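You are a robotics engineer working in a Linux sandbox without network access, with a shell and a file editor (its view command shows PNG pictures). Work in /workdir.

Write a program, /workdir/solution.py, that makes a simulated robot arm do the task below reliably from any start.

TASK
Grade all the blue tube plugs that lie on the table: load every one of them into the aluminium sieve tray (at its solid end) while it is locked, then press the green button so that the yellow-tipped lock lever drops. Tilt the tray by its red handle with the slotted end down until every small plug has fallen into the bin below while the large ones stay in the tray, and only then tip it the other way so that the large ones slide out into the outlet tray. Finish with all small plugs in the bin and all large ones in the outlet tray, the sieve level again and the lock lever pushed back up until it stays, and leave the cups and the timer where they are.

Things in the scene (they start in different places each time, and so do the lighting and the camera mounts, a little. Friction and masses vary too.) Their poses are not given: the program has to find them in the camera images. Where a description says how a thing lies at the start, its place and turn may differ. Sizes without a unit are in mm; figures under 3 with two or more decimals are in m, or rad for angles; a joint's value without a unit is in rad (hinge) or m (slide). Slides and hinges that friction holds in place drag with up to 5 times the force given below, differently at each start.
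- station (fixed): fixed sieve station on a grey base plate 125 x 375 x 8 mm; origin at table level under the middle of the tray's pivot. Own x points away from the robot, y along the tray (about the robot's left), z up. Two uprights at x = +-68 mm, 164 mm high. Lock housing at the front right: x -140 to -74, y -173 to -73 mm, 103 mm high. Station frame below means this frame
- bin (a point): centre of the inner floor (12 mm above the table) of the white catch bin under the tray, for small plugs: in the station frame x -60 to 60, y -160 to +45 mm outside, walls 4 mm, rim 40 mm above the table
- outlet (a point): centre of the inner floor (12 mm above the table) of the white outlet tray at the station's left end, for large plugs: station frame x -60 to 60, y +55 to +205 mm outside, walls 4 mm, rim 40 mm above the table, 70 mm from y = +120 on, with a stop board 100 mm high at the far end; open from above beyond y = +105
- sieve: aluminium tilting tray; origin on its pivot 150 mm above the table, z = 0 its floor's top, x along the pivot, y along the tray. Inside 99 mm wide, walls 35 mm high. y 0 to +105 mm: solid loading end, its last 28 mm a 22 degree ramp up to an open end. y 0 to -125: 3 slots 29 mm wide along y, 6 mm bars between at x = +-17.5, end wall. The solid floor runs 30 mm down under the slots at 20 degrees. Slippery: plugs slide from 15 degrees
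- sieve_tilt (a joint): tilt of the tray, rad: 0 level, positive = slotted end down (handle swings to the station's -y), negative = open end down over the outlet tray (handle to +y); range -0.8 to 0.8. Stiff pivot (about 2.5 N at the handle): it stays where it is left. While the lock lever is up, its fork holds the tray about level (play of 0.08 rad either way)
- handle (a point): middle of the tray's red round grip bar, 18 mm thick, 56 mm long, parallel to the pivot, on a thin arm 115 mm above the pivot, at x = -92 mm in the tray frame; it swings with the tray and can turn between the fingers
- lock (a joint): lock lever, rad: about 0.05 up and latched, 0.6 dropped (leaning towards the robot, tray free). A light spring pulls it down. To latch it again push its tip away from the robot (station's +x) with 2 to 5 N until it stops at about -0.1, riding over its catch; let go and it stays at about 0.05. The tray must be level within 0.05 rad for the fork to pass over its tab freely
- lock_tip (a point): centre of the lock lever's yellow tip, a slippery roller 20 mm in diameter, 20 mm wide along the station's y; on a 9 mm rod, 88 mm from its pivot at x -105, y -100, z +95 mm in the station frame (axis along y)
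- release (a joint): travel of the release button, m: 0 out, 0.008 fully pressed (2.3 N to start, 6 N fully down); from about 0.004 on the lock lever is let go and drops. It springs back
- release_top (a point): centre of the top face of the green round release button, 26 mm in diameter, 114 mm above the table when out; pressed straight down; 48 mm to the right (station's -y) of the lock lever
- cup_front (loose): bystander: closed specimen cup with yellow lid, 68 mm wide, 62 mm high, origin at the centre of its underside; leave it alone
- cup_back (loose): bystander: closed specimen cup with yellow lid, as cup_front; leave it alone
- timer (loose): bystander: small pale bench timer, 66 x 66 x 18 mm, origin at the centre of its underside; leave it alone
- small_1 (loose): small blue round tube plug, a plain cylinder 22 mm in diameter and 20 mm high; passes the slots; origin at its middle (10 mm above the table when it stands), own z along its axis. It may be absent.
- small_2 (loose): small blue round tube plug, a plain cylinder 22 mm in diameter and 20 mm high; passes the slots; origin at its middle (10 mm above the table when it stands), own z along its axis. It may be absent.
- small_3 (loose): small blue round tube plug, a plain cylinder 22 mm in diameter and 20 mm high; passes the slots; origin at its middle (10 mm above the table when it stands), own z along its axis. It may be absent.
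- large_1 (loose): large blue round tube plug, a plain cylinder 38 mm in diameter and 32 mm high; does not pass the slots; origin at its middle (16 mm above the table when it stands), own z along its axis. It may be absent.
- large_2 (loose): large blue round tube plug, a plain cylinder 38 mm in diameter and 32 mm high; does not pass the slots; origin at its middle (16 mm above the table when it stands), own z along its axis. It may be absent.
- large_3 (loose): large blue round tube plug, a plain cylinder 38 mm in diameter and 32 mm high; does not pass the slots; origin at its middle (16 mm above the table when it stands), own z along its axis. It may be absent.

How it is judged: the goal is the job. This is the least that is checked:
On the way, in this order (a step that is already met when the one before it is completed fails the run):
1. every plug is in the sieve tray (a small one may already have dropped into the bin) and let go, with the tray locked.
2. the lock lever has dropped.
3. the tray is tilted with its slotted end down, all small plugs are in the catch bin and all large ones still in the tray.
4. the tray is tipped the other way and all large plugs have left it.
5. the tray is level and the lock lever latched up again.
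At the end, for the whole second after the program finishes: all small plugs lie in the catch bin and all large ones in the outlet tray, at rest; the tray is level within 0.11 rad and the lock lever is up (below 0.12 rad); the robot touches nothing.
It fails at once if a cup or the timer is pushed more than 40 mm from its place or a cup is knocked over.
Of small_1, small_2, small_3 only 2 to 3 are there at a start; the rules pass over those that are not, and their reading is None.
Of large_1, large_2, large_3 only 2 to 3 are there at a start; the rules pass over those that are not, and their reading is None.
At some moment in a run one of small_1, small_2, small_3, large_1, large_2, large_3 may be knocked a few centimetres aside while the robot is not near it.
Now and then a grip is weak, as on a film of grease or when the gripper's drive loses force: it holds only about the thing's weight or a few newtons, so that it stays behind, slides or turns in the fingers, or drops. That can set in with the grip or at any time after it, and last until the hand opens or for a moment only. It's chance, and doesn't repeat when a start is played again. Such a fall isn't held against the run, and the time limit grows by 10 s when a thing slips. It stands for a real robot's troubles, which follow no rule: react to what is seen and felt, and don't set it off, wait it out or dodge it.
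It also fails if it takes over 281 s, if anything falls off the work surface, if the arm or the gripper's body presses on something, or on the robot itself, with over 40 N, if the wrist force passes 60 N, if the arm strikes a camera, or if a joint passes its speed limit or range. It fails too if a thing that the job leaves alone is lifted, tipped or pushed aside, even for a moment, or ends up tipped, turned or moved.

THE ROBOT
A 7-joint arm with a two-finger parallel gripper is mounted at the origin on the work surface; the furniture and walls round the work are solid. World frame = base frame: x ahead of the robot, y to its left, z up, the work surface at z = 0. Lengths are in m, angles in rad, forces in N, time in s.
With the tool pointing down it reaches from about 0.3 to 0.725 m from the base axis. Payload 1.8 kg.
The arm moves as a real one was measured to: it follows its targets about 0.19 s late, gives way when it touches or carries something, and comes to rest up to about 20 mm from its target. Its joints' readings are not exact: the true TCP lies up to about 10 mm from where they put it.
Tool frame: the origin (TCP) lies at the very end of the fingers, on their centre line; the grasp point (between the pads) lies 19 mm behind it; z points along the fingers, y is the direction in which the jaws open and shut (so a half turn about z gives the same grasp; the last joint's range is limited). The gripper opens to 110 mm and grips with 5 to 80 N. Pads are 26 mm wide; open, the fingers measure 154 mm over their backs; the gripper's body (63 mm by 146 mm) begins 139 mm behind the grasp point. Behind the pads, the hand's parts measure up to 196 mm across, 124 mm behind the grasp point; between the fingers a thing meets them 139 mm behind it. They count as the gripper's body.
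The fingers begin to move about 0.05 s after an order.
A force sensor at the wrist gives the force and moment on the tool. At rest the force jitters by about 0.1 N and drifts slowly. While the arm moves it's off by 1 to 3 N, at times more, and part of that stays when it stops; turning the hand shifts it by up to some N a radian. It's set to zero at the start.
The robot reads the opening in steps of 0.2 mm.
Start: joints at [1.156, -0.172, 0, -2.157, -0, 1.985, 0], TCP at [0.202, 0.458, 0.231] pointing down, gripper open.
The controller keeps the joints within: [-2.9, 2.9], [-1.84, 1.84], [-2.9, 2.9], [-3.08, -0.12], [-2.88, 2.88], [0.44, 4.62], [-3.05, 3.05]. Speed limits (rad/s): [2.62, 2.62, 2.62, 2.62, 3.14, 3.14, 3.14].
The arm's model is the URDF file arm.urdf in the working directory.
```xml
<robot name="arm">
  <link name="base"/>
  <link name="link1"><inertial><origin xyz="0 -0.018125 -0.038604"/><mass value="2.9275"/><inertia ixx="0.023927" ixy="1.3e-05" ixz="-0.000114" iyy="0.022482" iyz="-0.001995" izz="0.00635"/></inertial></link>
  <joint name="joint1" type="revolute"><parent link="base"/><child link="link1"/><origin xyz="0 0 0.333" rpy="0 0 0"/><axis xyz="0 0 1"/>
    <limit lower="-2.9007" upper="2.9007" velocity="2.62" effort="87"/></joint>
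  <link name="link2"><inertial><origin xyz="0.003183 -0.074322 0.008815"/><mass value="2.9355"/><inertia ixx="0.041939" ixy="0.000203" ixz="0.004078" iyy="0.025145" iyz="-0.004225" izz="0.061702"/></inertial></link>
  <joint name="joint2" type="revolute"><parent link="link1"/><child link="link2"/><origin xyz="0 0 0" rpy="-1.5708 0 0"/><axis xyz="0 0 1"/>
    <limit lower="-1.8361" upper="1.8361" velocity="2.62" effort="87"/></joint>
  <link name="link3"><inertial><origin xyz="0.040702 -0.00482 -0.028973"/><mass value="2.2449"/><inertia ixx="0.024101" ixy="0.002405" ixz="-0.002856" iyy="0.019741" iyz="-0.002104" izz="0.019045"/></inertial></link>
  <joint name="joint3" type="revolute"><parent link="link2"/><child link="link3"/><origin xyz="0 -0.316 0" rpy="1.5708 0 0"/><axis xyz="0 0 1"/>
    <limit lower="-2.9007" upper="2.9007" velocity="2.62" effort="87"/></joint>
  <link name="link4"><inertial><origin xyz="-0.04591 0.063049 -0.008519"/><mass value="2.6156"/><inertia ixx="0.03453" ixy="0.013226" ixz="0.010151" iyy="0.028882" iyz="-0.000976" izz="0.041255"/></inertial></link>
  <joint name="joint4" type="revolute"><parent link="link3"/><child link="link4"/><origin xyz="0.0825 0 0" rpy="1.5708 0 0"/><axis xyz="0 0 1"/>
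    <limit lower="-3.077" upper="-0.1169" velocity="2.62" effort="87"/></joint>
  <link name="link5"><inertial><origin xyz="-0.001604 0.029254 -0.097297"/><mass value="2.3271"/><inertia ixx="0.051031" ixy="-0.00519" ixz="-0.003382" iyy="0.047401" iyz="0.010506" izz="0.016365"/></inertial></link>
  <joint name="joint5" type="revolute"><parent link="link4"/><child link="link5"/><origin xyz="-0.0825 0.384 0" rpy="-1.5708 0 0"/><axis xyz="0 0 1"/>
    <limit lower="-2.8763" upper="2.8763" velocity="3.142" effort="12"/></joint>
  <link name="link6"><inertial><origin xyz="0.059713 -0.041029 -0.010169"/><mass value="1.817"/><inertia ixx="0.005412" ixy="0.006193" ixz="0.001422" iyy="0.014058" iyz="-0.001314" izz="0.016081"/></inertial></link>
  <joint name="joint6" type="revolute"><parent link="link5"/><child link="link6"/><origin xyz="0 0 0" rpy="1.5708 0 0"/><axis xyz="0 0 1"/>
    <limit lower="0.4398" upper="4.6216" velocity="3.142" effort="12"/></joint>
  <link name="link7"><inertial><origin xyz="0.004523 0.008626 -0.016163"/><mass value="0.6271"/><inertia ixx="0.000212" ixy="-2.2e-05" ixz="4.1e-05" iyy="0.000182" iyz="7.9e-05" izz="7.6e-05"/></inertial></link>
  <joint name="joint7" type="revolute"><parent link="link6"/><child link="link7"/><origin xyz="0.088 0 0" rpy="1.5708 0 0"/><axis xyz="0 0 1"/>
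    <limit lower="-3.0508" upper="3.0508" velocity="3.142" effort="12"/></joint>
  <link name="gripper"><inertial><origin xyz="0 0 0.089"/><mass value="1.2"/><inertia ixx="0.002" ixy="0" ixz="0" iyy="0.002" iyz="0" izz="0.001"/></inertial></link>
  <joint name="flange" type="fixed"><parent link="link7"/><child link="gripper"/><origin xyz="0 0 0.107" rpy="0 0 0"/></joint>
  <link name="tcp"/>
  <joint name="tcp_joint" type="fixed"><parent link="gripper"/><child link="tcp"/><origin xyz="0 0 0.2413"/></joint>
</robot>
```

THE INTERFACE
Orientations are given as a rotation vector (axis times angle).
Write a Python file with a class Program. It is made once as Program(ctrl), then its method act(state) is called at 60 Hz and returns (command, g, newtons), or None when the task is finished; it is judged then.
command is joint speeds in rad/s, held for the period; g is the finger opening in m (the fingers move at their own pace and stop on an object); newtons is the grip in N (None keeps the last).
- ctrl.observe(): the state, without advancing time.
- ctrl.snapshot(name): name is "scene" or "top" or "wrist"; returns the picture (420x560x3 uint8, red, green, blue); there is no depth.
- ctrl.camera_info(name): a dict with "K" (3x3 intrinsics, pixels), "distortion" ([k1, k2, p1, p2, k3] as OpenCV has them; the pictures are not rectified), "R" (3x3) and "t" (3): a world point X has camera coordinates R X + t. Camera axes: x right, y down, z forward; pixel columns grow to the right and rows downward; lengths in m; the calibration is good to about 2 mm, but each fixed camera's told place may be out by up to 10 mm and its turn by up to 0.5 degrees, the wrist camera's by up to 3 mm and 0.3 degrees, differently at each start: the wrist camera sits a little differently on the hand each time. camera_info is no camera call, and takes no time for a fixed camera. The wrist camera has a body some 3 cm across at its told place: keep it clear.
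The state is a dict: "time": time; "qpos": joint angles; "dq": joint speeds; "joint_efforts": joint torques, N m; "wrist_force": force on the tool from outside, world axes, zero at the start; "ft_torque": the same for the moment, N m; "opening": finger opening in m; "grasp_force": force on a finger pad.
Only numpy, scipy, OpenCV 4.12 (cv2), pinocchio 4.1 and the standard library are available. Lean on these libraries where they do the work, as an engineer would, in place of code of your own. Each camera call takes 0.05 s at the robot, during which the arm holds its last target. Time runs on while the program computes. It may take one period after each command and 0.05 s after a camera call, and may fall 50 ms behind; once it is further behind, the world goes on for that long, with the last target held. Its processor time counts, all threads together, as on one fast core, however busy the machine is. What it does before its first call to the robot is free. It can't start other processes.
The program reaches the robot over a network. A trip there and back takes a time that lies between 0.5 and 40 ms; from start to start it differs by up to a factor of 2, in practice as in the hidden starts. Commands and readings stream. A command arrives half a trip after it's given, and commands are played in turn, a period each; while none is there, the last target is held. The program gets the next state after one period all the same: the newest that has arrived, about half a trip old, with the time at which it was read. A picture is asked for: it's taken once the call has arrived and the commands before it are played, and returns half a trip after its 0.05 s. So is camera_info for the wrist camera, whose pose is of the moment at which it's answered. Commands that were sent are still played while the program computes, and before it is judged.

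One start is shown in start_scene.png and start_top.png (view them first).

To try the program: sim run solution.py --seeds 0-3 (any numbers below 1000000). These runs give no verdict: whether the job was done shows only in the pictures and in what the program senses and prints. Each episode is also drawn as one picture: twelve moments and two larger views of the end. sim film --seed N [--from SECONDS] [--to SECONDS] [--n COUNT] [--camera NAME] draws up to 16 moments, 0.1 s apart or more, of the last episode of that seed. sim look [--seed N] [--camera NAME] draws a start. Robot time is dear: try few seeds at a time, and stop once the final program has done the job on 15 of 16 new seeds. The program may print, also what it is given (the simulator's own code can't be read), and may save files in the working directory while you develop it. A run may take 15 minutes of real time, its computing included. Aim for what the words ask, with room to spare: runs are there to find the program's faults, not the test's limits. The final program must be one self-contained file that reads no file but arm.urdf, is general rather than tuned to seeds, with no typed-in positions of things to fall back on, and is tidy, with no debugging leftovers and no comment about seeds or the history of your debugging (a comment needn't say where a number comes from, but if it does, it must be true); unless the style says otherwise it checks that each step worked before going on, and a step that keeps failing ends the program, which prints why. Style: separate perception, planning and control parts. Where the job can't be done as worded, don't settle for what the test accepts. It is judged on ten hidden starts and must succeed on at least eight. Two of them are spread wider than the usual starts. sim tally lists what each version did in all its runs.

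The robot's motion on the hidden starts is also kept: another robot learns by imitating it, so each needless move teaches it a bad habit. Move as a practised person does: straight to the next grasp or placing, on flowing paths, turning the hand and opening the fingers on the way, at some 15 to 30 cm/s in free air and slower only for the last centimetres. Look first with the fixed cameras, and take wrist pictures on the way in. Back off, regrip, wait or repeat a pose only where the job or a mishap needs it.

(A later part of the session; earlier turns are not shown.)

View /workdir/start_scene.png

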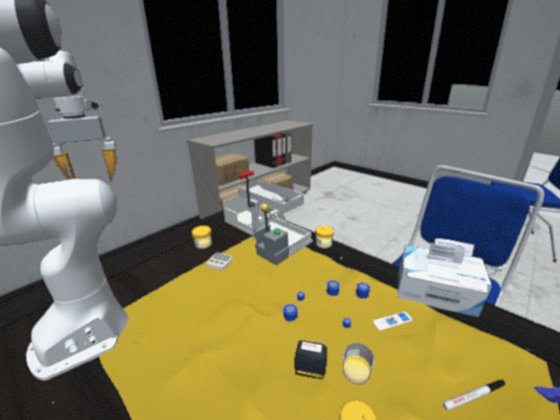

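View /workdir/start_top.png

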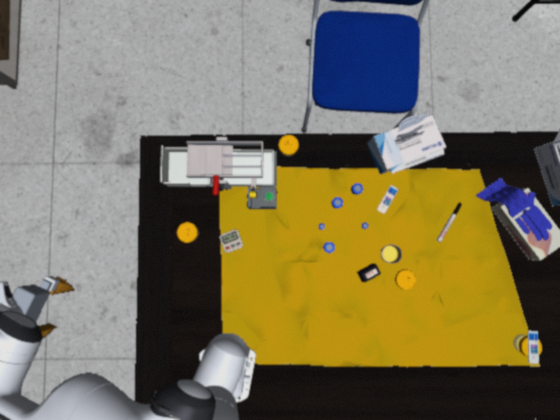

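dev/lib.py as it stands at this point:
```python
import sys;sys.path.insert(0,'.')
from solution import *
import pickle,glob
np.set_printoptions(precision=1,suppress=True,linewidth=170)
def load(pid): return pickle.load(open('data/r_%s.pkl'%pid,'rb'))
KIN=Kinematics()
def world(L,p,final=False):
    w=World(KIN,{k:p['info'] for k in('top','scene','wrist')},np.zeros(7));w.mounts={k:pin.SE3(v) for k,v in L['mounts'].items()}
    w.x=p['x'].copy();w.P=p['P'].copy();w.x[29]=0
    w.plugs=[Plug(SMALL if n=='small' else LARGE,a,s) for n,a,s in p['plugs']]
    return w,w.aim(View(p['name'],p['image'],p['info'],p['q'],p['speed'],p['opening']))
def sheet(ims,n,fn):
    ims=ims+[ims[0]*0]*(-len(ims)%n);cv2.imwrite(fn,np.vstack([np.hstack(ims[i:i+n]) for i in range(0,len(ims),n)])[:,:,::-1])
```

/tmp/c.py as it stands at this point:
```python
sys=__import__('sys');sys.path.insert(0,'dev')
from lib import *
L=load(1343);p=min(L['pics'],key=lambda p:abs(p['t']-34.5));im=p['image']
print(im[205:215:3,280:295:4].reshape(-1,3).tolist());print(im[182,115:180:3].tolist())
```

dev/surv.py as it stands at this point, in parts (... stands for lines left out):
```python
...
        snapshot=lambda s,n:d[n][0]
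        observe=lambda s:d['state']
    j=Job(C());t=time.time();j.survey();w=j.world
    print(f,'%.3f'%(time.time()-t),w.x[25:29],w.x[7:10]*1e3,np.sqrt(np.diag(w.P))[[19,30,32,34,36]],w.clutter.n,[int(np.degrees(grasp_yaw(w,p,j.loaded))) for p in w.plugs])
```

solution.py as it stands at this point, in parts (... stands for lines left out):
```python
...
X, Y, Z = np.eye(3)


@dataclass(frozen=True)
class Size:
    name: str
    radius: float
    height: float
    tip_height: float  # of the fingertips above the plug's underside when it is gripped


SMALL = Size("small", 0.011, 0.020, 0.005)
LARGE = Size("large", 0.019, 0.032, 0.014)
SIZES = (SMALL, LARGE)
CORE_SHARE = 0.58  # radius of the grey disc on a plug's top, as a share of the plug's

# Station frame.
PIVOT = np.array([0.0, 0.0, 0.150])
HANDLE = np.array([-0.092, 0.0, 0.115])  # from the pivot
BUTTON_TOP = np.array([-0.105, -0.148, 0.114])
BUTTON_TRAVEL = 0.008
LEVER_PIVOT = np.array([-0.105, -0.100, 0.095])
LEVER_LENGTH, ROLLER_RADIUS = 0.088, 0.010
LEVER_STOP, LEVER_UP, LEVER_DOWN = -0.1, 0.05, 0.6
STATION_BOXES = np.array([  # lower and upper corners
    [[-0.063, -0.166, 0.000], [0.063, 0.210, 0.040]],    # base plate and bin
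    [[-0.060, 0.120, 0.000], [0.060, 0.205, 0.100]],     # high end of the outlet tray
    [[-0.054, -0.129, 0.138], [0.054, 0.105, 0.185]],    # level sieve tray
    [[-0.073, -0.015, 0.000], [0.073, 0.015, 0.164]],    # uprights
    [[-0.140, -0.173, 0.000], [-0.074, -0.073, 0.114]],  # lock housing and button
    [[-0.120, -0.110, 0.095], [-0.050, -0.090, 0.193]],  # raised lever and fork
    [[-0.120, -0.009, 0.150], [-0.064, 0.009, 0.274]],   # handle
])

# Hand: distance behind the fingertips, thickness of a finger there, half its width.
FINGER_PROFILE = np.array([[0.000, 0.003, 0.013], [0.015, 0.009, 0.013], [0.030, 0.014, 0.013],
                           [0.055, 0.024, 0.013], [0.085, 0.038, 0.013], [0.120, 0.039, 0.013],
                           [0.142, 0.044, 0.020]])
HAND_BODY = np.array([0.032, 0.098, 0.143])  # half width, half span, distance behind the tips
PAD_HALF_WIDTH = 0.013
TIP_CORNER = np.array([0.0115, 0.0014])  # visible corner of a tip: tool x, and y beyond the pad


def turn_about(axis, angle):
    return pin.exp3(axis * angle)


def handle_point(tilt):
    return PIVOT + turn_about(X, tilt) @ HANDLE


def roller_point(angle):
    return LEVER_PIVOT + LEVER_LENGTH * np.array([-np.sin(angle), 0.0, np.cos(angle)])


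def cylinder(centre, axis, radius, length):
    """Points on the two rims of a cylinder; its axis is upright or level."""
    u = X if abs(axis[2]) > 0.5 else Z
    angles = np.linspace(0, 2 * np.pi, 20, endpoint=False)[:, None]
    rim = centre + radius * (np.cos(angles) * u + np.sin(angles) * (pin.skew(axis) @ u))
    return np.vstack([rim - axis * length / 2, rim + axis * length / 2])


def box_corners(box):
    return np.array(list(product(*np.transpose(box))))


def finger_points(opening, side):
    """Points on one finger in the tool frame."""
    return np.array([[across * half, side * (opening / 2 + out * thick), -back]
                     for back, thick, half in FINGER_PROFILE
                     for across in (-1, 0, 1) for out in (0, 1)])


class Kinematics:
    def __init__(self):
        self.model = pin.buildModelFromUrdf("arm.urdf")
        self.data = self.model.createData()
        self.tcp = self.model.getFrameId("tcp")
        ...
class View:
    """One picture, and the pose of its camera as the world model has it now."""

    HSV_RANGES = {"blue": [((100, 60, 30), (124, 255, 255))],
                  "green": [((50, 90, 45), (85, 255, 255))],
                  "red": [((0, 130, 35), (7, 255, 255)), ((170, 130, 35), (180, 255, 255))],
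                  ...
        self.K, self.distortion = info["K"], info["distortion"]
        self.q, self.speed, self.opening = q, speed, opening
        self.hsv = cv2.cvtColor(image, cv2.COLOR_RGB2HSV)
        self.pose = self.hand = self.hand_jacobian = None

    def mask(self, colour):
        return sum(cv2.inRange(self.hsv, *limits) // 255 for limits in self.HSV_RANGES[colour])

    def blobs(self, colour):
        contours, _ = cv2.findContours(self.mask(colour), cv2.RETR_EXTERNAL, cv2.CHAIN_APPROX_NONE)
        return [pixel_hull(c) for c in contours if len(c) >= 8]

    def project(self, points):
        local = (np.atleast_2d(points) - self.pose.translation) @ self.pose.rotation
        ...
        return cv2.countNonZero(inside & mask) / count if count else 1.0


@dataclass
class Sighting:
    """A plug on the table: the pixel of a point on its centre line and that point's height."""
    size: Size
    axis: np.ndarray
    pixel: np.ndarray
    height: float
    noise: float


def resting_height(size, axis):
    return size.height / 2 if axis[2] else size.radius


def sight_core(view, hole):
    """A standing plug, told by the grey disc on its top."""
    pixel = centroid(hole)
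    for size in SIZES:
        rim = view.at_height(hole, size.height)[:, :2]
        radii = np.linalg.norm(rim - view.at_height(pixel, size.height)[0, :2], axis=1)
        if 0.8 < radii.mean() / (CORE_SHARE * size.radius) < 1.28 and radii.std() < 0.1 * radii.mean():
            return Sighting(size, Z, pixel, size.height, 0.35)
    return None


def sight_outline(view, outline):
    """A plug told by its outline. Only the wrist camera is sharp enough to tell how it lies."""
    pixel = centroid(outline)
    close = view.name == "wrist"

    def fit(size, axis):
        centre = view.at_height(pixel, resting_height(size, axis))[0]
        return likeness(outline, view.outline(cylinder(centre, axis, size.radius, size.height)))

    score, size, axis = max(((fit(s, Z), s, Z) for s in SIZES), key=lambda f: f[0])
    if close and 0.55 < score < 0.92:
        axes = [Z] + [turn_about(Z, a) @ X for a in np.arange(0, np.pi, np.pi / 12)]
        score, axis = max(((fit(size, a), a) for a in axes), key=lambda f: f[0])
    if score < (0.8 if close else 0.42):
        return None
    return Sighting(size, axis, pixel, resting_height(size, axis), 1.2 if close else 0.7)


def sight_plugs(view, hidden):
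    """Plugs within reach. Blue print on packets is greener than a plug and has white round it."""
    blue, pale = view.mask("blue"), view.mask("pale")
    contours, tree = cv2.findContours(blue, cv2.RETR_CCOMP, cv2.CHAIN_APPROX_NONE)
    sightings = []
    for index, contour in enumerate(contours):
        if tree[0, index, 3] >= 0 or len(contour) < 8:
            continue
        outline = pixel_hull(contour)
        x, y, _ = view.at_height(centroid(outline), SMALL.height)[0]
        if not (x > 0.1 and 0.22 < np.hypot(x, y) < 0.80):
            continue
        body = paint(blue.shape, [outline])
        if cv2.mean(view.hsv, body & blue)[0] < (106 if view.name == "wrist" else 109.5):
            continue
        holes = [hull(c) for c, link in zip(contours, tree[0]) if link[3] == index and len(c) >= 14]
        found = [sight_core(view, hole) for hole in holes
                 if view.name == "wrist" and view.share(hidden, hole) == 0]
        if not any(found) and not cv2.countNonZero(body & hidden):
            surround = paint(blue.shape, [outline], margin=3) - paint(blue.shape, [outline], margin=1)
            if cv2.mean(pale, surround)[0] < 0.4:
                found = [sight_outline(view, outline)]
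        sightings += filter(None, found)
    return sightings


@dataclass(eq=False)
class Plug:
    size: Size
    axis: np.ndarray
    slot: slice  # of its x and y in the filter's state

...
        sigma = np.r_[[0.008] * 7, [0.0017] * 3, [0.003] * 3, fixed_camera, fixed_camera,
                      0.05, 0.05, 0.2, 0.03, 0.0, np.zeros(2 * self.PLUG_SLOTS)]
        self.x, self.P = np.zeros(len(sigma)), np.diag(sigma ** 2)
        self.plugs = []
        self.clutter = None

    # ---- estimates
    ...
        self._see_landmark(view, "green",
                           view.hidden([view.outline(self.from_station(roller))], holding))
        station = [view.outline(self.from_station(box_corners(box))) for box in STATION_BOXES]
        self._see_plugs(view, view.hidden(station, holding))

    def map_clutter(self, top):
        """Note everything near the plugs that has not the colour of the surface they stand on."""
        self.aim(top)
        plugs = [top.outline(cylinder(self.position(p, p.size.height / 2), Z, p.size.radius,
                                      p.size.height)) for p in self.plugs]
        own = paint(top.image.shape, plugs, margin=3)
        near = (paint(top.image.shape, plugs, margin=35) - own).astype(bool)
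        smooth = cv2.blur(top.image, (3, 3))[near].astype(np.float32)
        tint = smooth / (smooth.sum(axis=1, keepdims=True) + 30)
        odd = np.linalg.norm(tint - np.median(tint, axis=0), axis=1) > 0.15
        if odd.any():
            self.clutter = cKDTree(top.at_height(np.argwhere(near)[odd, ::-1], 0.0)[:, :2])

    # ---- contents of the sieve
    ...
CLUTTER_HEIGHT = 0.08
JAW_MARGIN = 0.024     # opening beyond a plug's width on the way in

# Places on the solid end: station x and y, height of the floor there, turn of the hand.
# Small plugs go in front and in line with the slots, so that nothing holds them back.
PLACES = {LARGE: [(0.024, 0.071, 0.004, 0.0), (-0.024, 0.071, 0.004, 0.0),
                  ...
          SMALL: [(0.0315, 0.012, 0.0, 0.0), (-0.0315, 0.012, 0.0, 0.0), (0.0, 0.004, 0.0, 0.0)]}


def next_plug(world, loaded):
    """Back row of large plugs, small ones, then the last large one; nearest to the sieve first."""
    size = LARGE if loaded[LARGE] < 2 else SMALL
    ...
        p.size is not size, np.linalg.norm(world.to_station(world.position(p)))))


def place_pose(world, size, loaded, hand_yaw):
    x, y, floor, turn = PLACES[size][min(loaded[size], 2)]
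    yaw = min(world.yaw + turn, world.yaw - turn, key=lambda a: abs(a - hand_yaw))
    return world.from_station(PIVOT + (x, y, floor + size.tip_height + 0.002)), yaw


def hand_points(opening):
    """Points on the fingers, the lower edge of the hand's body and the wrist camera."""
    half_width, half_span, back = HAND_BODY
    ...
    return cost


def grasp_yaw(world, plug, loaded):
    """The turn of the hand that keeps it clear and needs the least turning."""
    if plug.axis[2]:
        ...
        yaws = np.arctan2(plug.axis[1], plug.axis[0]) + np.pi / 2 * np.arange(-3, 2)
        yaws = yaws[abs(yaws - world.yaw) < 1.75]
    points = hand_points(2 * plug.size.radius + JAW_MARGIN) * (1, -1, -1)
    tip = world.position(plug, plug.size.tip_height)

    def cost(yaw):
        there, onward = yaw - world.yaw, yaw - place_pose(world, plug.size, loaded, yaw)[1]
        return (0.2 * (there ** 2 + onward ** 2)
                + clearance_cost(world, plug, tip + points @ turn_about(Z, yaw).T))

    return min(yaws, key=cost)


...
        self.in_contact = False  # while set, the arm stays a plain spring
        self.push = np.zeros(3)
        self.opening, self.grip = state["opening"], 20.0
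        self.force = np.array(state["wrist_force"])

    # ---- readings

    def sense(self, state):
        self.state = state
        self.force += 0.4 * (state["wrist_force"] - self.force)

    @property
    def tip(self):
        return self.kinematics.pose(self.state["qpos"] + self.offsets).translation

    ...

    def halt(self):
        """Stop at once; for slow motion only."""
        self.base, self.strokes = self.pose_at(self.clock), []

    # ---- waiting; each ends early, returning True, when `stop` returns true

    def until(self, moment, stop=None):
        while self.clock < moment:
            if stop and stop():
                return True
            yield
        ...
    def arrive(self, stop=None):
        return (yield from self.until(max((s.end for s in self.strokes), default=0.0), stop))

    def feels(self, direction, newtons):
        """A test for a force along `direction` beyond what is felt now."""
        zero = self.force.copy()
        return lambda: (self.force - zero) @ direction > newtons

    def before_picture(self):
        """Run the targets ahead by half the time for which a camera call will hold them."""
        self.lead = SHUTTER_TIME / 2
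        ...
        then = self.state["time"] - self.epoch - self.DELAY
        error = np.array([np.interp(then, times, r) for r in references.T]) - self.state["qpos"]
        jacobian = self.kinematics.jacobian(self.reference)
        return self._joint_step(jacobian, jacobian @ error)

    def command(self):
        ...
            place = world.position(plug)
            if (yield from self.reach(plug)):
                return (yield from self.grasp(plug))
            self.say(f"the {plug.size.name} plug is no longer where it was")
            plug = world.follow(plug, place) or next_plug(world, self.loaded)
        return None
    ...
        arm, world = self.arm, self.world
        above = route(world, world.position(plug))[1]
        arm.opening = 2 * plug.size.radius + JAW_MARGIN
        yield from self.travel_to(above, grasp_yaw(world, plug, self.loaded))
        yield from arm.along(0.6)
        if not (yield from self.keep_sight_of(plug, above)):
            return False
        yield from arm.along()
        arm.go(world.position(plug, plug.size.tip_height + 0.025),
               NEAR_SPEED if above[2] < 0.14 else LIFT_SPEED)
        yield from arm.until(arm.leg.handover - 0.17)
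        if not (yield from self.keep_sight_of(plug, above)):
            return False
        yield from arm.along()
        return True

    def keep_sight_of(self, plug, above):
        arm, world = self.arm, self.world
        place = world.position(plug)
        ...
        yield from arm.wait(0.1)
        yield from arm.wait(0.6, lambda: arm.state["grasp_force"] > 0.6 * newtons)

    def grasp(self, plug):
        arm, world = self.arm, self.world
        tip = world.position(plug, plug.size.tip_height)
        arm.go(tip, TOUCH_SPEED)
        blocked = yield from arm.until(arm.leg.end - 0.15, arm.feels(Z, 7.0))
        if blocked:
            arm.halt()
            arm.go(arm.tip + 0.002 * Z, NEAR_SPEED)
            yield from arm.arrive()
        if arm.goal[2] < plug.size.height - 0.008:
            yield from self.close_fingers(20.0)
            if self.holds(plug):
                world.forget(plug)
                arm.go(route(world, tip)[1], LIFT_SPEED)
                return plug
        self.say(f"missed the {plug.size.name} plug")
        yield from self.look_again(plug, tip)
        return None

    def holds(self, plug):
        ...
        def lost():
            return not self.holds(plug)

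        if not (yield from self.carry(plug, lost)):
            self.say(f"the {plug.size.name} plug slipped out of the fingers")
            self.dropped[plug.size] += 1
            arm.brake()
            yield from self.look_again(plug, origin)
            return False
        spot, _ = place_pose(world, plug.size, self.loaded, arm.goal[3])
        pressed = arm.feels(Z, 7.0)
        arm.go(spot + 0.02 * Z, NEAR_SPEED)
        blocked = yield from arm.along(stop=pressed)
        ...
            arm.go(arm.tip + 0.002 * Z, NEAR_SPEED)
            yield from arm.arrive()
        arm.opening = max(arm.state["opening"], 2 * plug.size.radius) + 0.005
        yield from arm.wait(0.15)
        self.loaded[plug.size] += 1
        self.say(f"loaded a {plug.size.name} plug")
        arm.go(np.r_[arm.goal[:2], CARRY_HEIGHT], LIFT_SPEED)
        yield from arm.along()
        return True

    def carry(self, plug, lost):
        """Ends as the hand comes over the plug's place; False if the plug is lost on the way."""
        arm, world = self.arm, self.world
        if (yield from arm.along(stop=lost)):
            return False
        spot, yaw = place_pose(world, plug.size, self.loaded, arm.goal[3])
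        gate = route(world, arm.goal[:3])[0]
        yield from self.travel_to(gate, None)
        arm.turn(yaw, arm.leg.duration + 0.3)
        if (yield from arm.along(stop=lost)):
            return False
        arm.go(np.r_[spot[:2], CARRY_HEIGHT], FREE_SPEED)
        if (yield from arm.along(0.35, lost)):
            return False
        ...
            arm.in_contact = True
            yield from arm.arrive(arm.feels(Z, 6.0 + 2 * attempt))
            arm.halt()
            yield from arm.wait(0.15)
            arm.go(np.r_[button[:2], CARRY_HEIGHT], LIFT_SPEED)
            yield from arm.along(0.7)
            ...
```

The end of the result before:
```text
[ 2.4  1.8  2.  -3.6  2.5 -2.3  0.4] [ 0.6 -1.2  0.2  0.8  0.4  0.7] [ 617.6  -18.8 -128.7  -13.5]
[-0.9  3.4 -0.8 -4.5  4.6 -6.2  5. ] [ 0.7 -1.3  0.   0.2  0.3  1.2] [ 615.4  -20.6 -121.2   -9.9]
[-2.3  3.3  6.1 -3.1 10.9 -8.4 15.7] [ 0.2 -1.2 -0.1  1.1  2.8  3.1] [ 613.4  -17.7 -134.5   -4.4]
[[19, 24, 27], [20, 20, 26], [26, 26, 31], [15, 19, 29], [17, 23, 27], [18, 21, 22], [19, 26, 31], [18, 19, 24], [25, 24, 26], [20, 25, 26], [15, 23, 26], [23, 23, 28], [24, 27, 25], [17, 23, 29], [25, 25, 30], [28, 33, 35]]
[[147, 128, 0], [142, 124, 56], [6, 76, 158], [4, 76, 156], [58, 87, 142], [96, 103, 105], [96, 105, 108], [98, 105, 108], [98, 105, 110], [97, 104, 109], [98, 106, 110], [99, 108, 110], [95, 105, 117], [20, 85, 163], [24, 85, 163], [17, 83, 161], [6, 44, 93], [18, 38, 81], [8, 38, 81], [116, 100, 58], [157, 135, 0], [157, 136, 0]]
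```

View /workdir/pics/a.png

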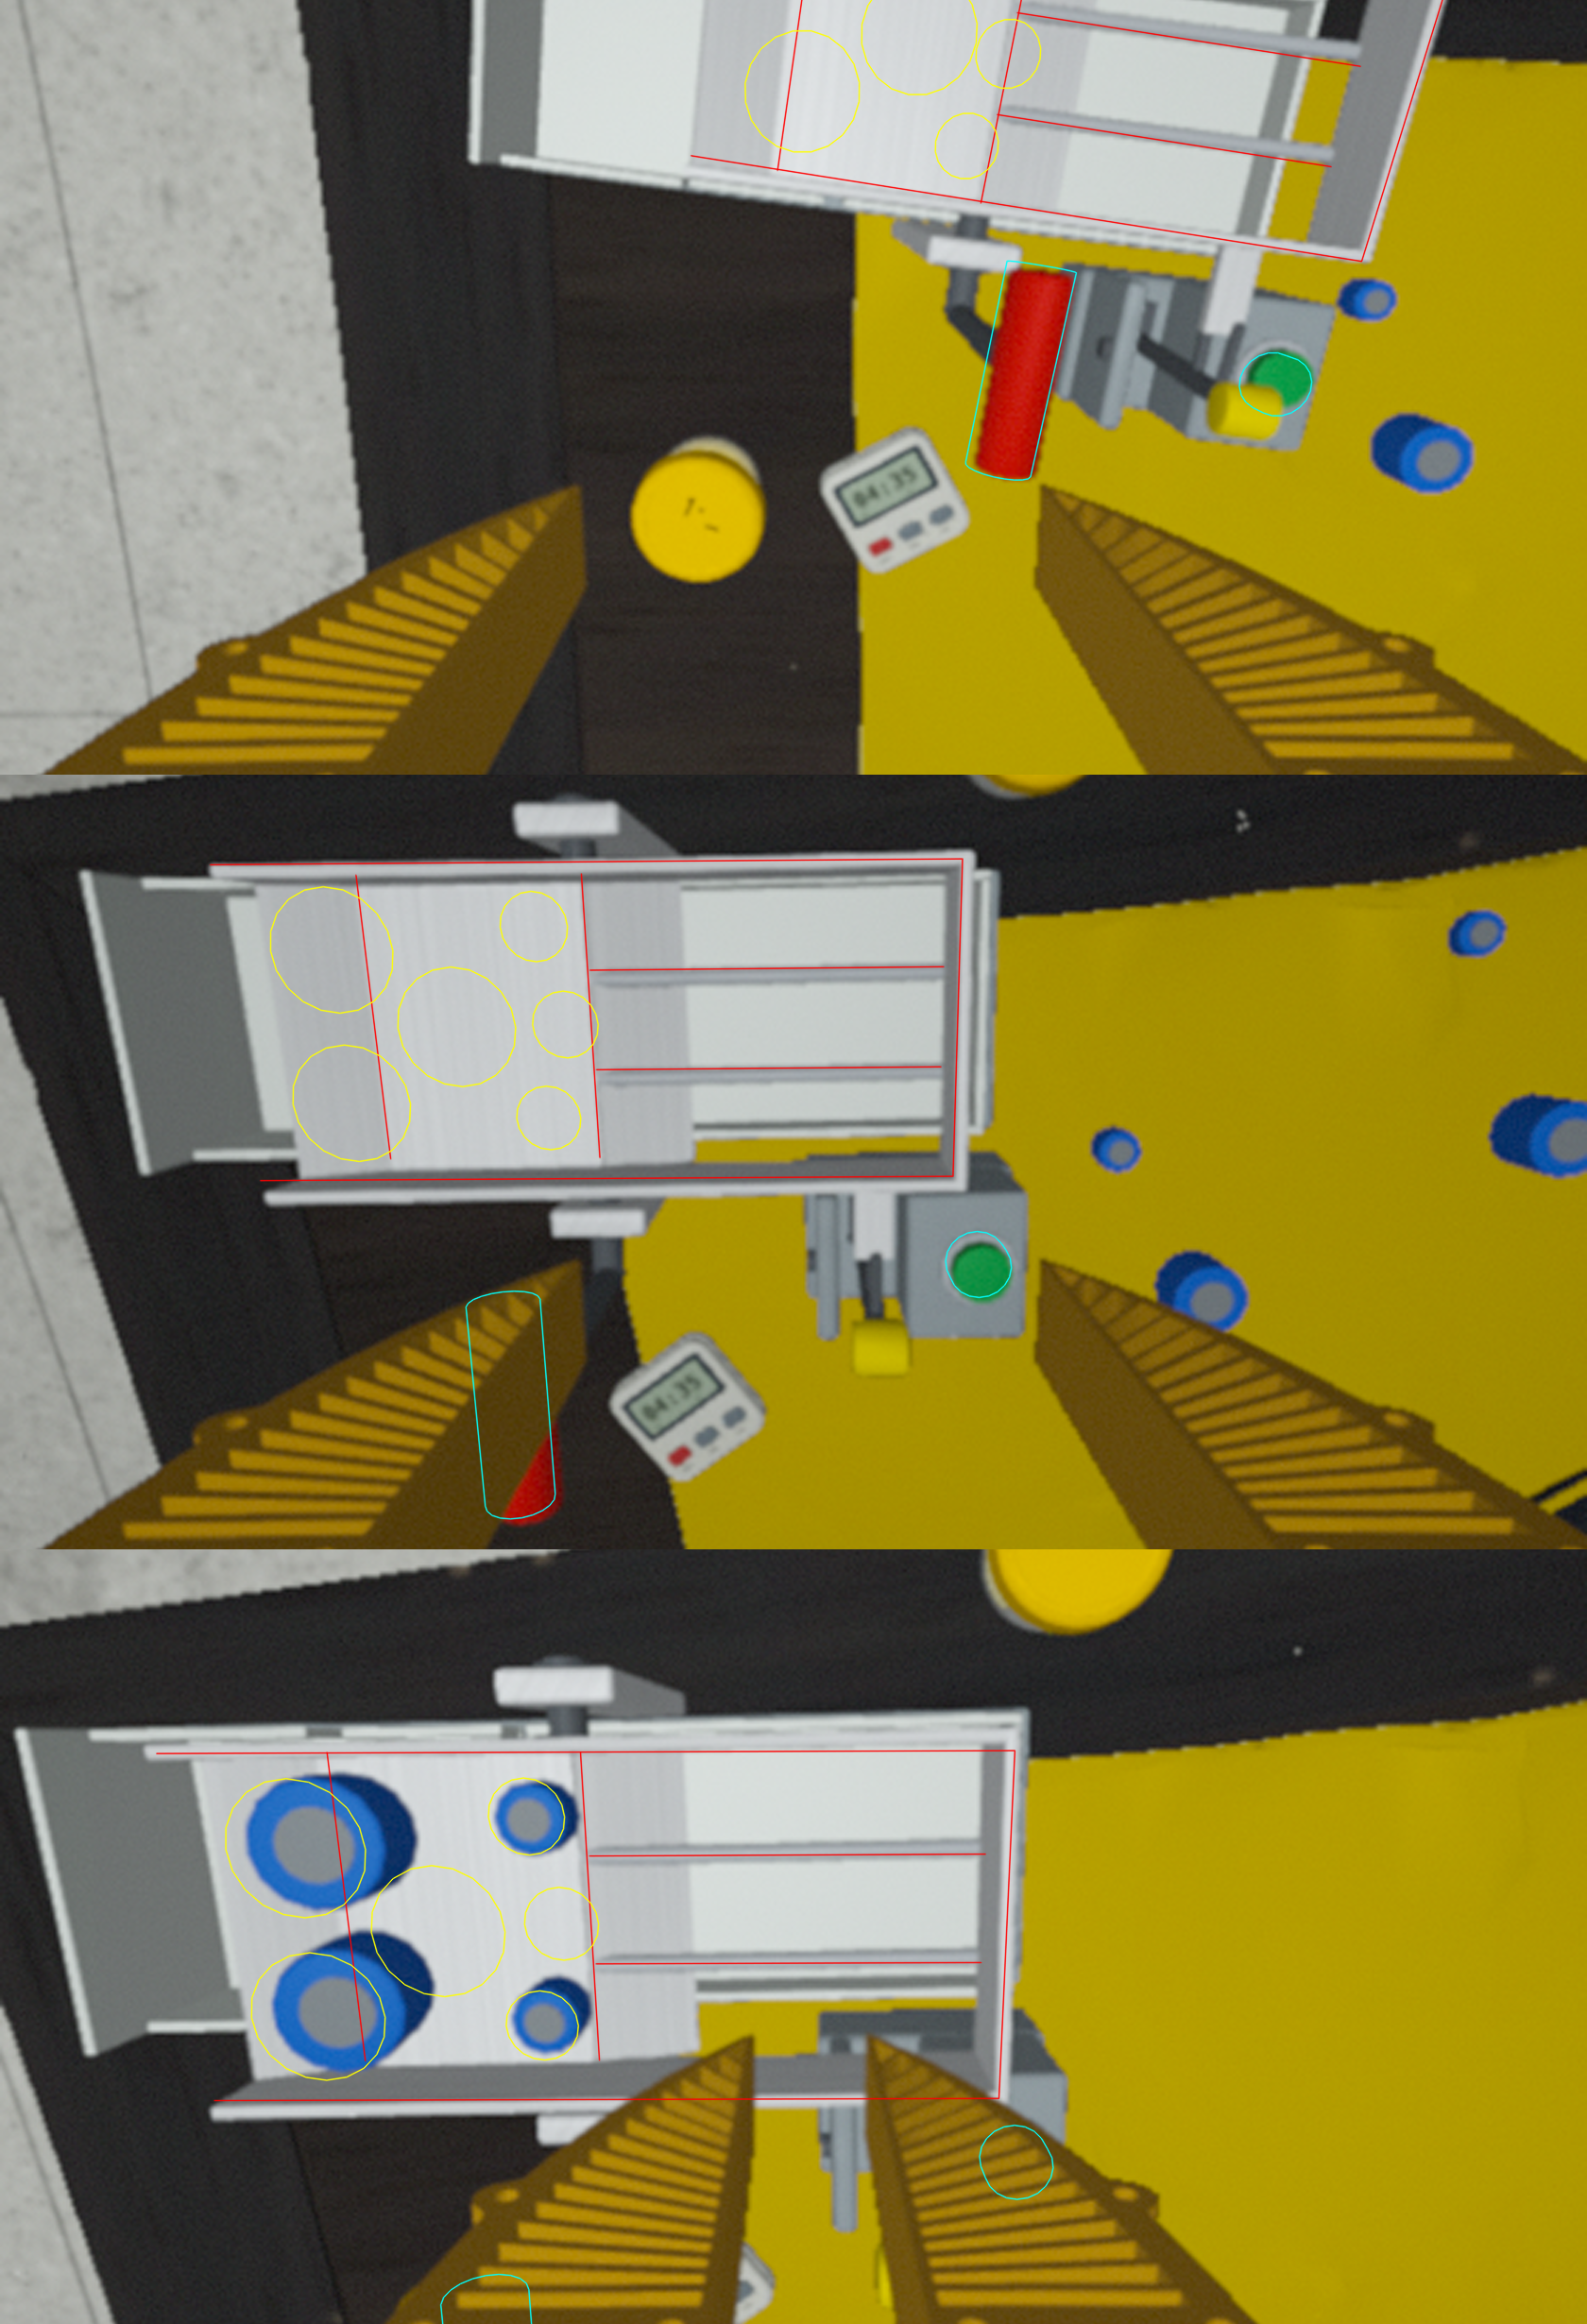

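```bash
cd /workdir; cat > dev/ed.py <<'E'
class Ed:
    def __init__(s): s.s=open('/workdir/solution.py').read()
    def r(s,a,b):
        assert s.s.count(a)==1,(s.s.count(a),a); s.s=s.s.replace(a,b)
    def between(s,a,b,new):
        assert s.s.count(a)==1,(s.s.count(a),a); i=s.s.index(a);j=s.s.index(b,i+1);s.s=s.s[:i]+new+s.s[j:]
    def save(s): open('/workdir/solution.py','w').write(s.s)
E
cat > /tmp/e.py <<'E'
import sys;sys.path.insert(0,'/workdir/dev')
from ed import Ed
e=Ed()
e.r('0.019, 0.032, 0.014)','0.019, 0.032, 0.016)')
e.r('"blue": [((100, 60, 30), (124, 255, 255))],','"blue": [((100, 60, 95), (124, 255, 255)), ((100, 150, 45), (124, 255, 255))],')
e.r('''        self.pose = self.hand = self.hand_jacobian = None

    def mask(self, colour):
        return sum(cv2.inRange(self.hsv, *limits) // 255 for limits in self.HSV_RANGES[colour])
''','''        self.pose = self.hand = self.hand_jacobian = None
        self.masks = {}

    def mask(self, colour):
        if colour not in self.masks:
            parts = [cv2.inRange(self.hsv, *limits) for limits in self.HSV_RANGES[colour]]
            self.masks[colour] = np.max(parts, axis=0) // 255
        return self.masks[colour]
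''')
e.between('@dataclass\nclass Sighting','@dataclass(eq=False)','''@dataclass
class Sighting:
    """A plug in a picture: the pixel of a point on its centre line and that point's height."""
    size: Size
    axis: np.ndarray
    pixel: np.ndarray
    height: float
    noise: float


def resting_height(size, axis):
    return size.height / 2 if axis[2] else size.radius


def sight_core(view, hole, floor):
    """A standing plug, told by the grey disc on its top."""
    pixel = centroid(hole)
    for size in SIZES:
        top = floor + size.height
        radii = np.linalg.norm(view.at_height(hole, top) - view.at_height(pixel, top), axis=1)
        if 0.8 < radii.mean() / (CORE_SHARE * size.radius) < 1.28 and radii.std() < 0.1 * radii.mean():
            return Sighting(size, Z, pixel, top, 0.35)
    return None


def sight_outline(view, outline, floor):
    """A plug told by its outline. Only the wrist camera is sharp enough to tell how it lies."""
    pixel = centroid(outline)
    close = view.name == "wrist"

    def fit(size, axis):
        centre = view.at_height(pixel, floor + resting_height(size, axis))[0]
        return likeness(outline, view.outline(cylinder(centre, axis, size.radius, size.height)))

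    score, size, axis = max(((fit(s, Z), s, Z) for s in SIZES), key=lambda f: f[0])
    if close and 0.55 < score < 0.92:
        axes = [Z] + [turn_about(Z, a) @ X for a in np.arange(0, np.pi, np.pi / 12)]
        score, axis = max(((fit(size, a), a) for a in axes), key=lambda f: f[0])
    if score < (0.8 if close else 0.42):
        return None
    return Sighting(size, axis, pixel, floor + resting_height(size, axis), 1.2 if close else 0.7)


def sight_plugs(view, hidden, floor=0.0):
    """Plugs within reach that rest at height `floor`.

    Blue print on packets is greener than a plug and has white round it.
    """
    blue, close = view.mask("blue"), view.name == "wrist"
    contours, tree = cv2.findContours(blue, cv2.RETR_CCOMP, cv2.CHAIN_APPROX_NONE)
    sightings = []
    for index, contour in enumerate(contours):
        if tree[0, index, 3] >= 0 or len(contour) < (20 if close else 8):
            continue
        outline = pixel_hull(contour)
        x, y, _ = view.at_height(centroid(outline), floor + SMALL.height)[0]
        if not (x > 0.1 and 0.22 < np.hypot(x, y) < 0.80):
            continue
        body = paint(blue.shape, [outline])
        hue, _, brightness, _ = cv2.mean(view.hsv, body & blue)
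        if hue < (106 if close else 109.5) or brightness < 70:
            continue
        holes = [hull(c) for c, link in zip(contours, tree[0]) if link[3] == index and len(c) >= 14]
        found = [sight_core(view, hole, floor) for hole in holes
                 if close and view.share(hidden, hole) == 0]
        if not any(found) and not cv2.countNonZero(body & hidden):
            surround = paint(blue.shape, [outline], margin=3) - paint(blue.shape, [outline], margin=1)
            if floor or cv2.mean(view.mask("pale"), surround)[0] < 0.4:
                found = [sight_outline(view, outline, floor)]
        sightings += filter(None, found)
    return sightings


''')
e.r('''        self.plugs = []
        self.clutter''','''        self.plugs = []    # on the table
        self.in_tray = []  # size and station x, y of each plug in the locked tray
        self.clutter''')
e.r('''        self._see_plugs(view, view.hidden(station, holding))
''','''        self._see_plugs(view, view.hidden(station, holding))
        if view.name == "wrist":
            self._see_tray(view, view.hidden(holding=holding))

    def _see_tray(self, view, hidden):
        """List the plugs in the tray afresh if all of its solid end is in view."""
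        solid_end = view.project(self.from_tray(box_corners([[-0.04, 0, 0.02], [0.04, 0.085, 0.02]]), 0))
        in_frame = ((solid_end > 0) & (solid_end < hidden.shape[::-1])).all()
        if not in_frame or view.share(hidden, hull(solid_end)) > 0.01:
            return
        beside = 1 - paint(hidden.shape, [view.outline(self.from_station(box_corners(TRAY_BOX)))])
        self.in_tray = [(s.size, self.to_station(view.at_height(s.pixel, s.height)[0])[:2])
                        for s in sight_plugs(view, hidden | beside, PIVOT[2])]
''')
e.r('''STATION_BOXES = np.array([  # lower and upper corners
''','''TRAY_HALF_WIDTH, RAMP_START, RAMP_SLOPE = 0.0495, 0.077, np.tan(np.radians(22))
TRAY_BOX = [[-0.054, -0.129, 0.138], [0.054, 0.105, 0.185]]  # lower and upper corners
STATION_BOXES = np.array([
    TRAY_BOX,
''')
e.r('''    [[-0.054, -0.129, 0.138], [0.054, 0.105, 0.185]],    # level sieve tray
''','')
e.between('# Places on the solid end','def next_plug','''RELEASE_MARGIN = 0.005  # opening beyond a plug's width when it is let go

# Preferred places on the solid end, station x and y. Small plugs go in front and in line with
# the slots, so that nothing holds them back.
PLACES = {LARGE: [(0.024, 0.075), (-0.024, 0.075), (0.0, 0.036)],
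          SMALL: [(0.0315, 0.012), (-0.0315, 0.012), (0.0, 0.003)]}


''')
e.between('def place_pose','def hand_points','''def choose_place(world, size):
    """Fingertip position (station frame) and hand turn for setting a plug down on the solid end.

    It is the spot nearest to a preferred one at which plug and fingers clear walls and neighbours.
    """
    x, y, across = (a.ravel() for a in np.meshgrid(np.arange(-0.0315, 0.032, 0.0015),
                                                   np.arange(0.003, 0.076, 0.0015), [False, True]))
    tip = size.tip_height + 0.002 + np.maximum(y + size.radius - RAMP_START, 0) * RAMP_SLOPE
    jaw = size.radius + RELEASE_MARGIN / 2

    def thickness(height):
        return np.interp(height - tip, FINGER_PROFILE[:, 0], FINGER_PROFILE[:, 1])

    def overlap(gap, wanted=0.003):
        return (np.maximum(wanted - gap, 0) / 0.001) ** 2

    extent = np.where(across, jaw + thickness(0.035), max(size.radius, PAD_HALF_WIDTH))
    cost = 3 * overlap(TRAY_HALF_WIDTH - abs(x) - extent, 0.005) + 3 * across
    near_handle = across & (y < 0.045)
    cost += near_handle * 10 * overlap(x - jaw - thickness(0.124) + 0.064, 0.002)
    for other, (ox, oy) in world.in_tray:
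        cost += 2 * overlap(np.hypot(x - ox, y - oy) - size.radius - other.radius)
        along, sideways = np.where(across, [x - ox, y - oy], [y - oy, x - ox])
        finger_gap = np.hypot(np.maximum(abs(along) - jaw - thickness(other.height), 0),
                              np.maximum(abs(sideways) - PAD_HALF_WIDTH, 0)) - other.radius
        cost += (tip < other.height + 0.002) * overlap(finger_gap, 0.002)
    cost += np.min([rank * 4 + np.hypot(x - px, y - py) / 0.001
                    for rank, (px, py) in enumerate(PLACES[size])], axis=0)
    best = np.argmin(cost)
    return PIVOT + (x[best], y[best], tip[best]), across[best] * np.pi / 2


''')
e.r('def grasp_yaw(world, plug, loaded):','def grasp_yaw(world, plug):')
e.between('''    def cost(yaw):
        there''','    return min(yaws','''    _, place_turn = choose_place(world, plug.size)

    def cost(yaw):
        turn = abs(yaw - world.yaw)
        return (0.2 * (turn ** 2 + (turn - place_turn) ** 2)
                + clearance_cost(world, plug, tip + points @ turn_about(Z, yaw).T))

''')
e.r('''    tip = world.position(plug, plug.size.tip_height)

    _, place''','''    tip = world.position(plug, plug.size.tip_height)
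    _, place''')
e.r('grasp_yaw(world, plug, self.loaded)','grasp_yaw(world, plug)')
e.r('''        self.base, self.strokes = self.pose_at(self.clock), []
''','''        self.base, self.strokes = self.pose_at(self.clock), []

    def recoil(self):
        """Stop where the hand was stopped, and take the pressure off."""
        self.halt()
        self.base[:3] = self.tip + 0.002 * Z
''')
e.r('''        return self._joint_step(jacobian, jacobian @ error)''','''        twist = jacobian @ error
        return self._joint_step(jacobian, twist * 0.004 / max(0.004, np.linalg.norm(twist[:3])))''')
e.between('''        arm.go(world.position(plug, plug.size.tip_height + 0.025),''','    def keep_sight_of','''        arm.go(world.position(plug, plug.size.tip_height + 0.025),
               NEAR_SPEED if above[2] < 0.14 else LIFT_SPEED)
        if not (yield from arm.until(arm.leg.handover - 0.17, arm.feels(Z, 10.0))):
            return (yield from self.keep_sight_of(plug, above))
        return True

''')
e.r('''        arm.go(tip, TOUCH_SPEED)
        blocked = yield from arm.until(arm.leg.end - 0.15, arm.feels(Z, 7.0))
        if blocked:
            arm.halt()
            arm.go(arm.tip + 0.002 * Z, NEAR_SPEED)
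            yield from arm.arrive()
''','''        yield from self.touch_down(tip)
''')
e.r('''    def grasp(self, plug):''','''    def touch_down(self, point):
        """Finish a descent slowly at a point, or where the hand meets something."""
        arm = self.arm
        pressed = arm.feels(Z, 7.0, self.free_force)
        blocked = yield from arm.along(stop=pressed)
        if not blocked:
            arm.go(point, TOUCH_SPEED)
            blocked = yield from arm.until(arm.leg.end - 0.12, pressed)
        if blocked:
            self.say(f"touched down {1000 * (arm.tip[2] - point[2]):.0f} mm early")
            arm.recoil()
            yield from arm.wait(0.25)

    def grasp(self, plug):''')
e.r('''        self.say(f"missed the {plug.size.name} plug")
''','''        self.say(f"missed the {plug.size.name} plug")
        world.forget(plug)
''')
e.between('''        if not (yield from self.carry(plug, lost)):''','            self.say(f"the {plug','''        spot, turn = choose_place(world, plug.size)
        if not (yield from self.carry(spot, turn, lost)):
''')
e.between('''        spot, _ = place_pose''','''        yield from arm.wait(0.15)
        self.loaded''','''        arm.go(world.from_station(spot + 0.02 * Z), NEAR_SPEED)
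        yield from self.touch_down(world.from_station(spot))
        arm.opening = max(arm.state["opening"], 2 * plug.size.radius) + RELEASE_MARGIN
''')
e.r('''        self.loaded[plug.size] += 1
''','''        self.loaded[plug.size] += 1
        world.in_tray.append((plug.size, spot[:2]))
''')
e.r('def carry(self, plug, lost)','def carry(self, spot, turn, lost)')
e.r('''        spot, yaw = place_pose(world, plug.size, self.loaded, arm.goal[3])
''','''        yaw = world.yaw + np.copysign(turn, arm.goal[3] - world.yaw)
''')
e.r('arm.go(np.r_[spot[:2], CARRY_HEIGHT], FREE_SPEED)','arm.go(world.from_station(np.r_[spot[:2], CARRY_HEIGHT]), FREE_SPEED)')
e.r('pressed = arm.feels(Z, 7.0, self.free_force)','pressed = arm.feels(Z, 7.0)')
e.between('''    def feels(self''','    def before_picture','''    def feels(self, direction, newtons):
        """A test for a force along `direction` beyond the sensor's reading in free air."""
        zero = self.free_force.copy()
        return lambda: (self.force - zero) @ direction > newtons

''')
e.r('''        self.force = np.array(state["wrist_force"])
''','''        self.force, self.free_force = np.array([state["wrist_force"]] * 2)
''')
e.r('''(state["wrist_force"] - self.force)
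''','''(state["wrist_force"] - self.force)
        if not self.in_contact:
            self.free_force += 0.03 * np.clip(self.force - self.free_force, -1.0, 1.0)
''')
e.save()
E
python3 /tmp/e.py; sed -i 's/grasp_yaw(w,p,j.loaded)/grasp_yaw(w,p)/' dev/surv.py; python3 dev/surv.py | grep found; cat > /tmp/c.py <<'E'
import sys;sys.path.insert(0,'dev')
from lib import *
import time
L=load(1343)
for p in L['pics'][3:36]:
    w,v=world(L,p);t=time.time();w.see(v,p['opening']<.04);t=time.time()-t
    print('%.1f'%p['t'],p['name'],'%.3f'%t,[(s.size.name,s.noise) for s in sight_plugs(v,v.hidden())],[(s.name,x*1e3) for s,x in w.in_tray])
w.in_tray=[]
for s in (LARGE,LARGE,SMALL,SMALL,SMALL,LARGE):
    t=time.time();p,a=choose_place(w,s);print(p*1e3,a,time.time()-t);w.in_tray.append((s,p[:2]-(0,.006*(p[1]>.06))))
E
python3 /tmp/c.py
```

```text
   0.2 s  found 2 small and 3 large plugs
   0.1 s  found 2 small and 2 large plugs
   0.1 s  found 3 small and 3 large plugs
   0.2 s  found 2 small and 3 large plugs
   0.2 s  found 3 small and 3 large plugs
   0.1 s  found 2 small and 2 large plugs
   0.2 s  found 2 small and 3 large plugs
   0.1 s  found 3 small and 2 large plugs
2.0 wrist 0.014 [] []
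2.3 wrist 0.015 [('large', 0.35), ('small', 0.35)] []
3.0 wrist 0.017 [('small', 0.35), ('small', 0.35)] []
3.5 wrist 0.016 [('large', 0.35), ('small', 0.35), ('large', 0.35), ('small', 0.35)] []
4.2 wrist 0.018 [('large', 0.35), ('large', 0.35), ('small', 0.35), ('large', 0.35), ('small', 0.35)] []
6.9 wrist 0.015 [('small', 0.35), ('large', 0.35), ('small', 0.35)] []
9.6 wrist 0.012 [('small', 0.35)] []
10.5 wrist 0.017 [('large', 0.35), ('large', 0.35), ('small', 0.35)] []
11.2 wrist 0.018 [('small', 0.35), ('large', 0.35), ('small', 0.35)] []
14.1 wrist 0.014 [('large', 0.35), ('small', 0.35), ('small', 0.35)] []
16.8 wrist 0.015 [('small', 0.35)] [('large', array([-23.8,  67.3])), ('large', array([24.7, 67.7]))]
17.5 wrist 0.018 [('small', 0.35), ('large', 0.35), ('small', 0.35)] []
18.6 wrist 0.019 [('small', 0.35)] []
21.2 wrist 0.015 [('large', 0.35), ('small', 0.35)] []
23.8 wrist 0.007 [('large', 0.35), ('small', 0.35)] []
24.5 wrist 0.009 [('small', 0.35)] []
25.3 wrist 0.008 [('small', 0.35)] []
28.0 wrist 0.007 [('large', 0.35), ('large', 0.35), ('large', 0.35)] []
30.6 wrist 0.008 [('large', 0.35), ('large', 0.35)] [('small', array([-30.6,  11.3])), ('large', array([-23.6,  67.5])), ('small', array([30.6, 11.5])), ('large', array([24.8, 68.1]))]
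31.7 wrist 0.007 [('large', 0.35)] []
32.6 wrist 0.009 [('large', 0.35)] []
34.2 top 0.009 [('large', 0.7)] []
34.3 wrist 0.009 [('large', 0.35)] []
34.5 wrist 0.009 [('large', 0.35)] []
34.9 wrist 0.009 [('large', 0.35)] []
36.5 top 0.009 [('large', 0.7)] []
36.6 wrist 0.008 [('large', 0.35)] []
36.8 wrist 0.010 [('large', 0.35)] []
37.2 wrist 0.009 [('large', 0.35)] []
38.7 top 0.009 [('large', 0.7)] []
38.8 wrist 0.008 [('large', 0.35)] []
39.0 wrist 0.009 [('large', 0.35)] []
39.4 wrist 0.008 [('large', 0.35)] []
[ 24.   75.  174.9] 0.0 0.0006158351898193359
[-24.   75.  174.9] 0.0 0.0005517005920410156
[ 31.5  12.  157. ] 0.0 0.00066375732421875
[-31.5  12.  157. ] 0.0 0.0007889270782470703
[  0.   3. 157.] 0.0 0.0009074211120605469
[  0.  36. 168.] 1.5707963267948966 0.001050710678100586
```

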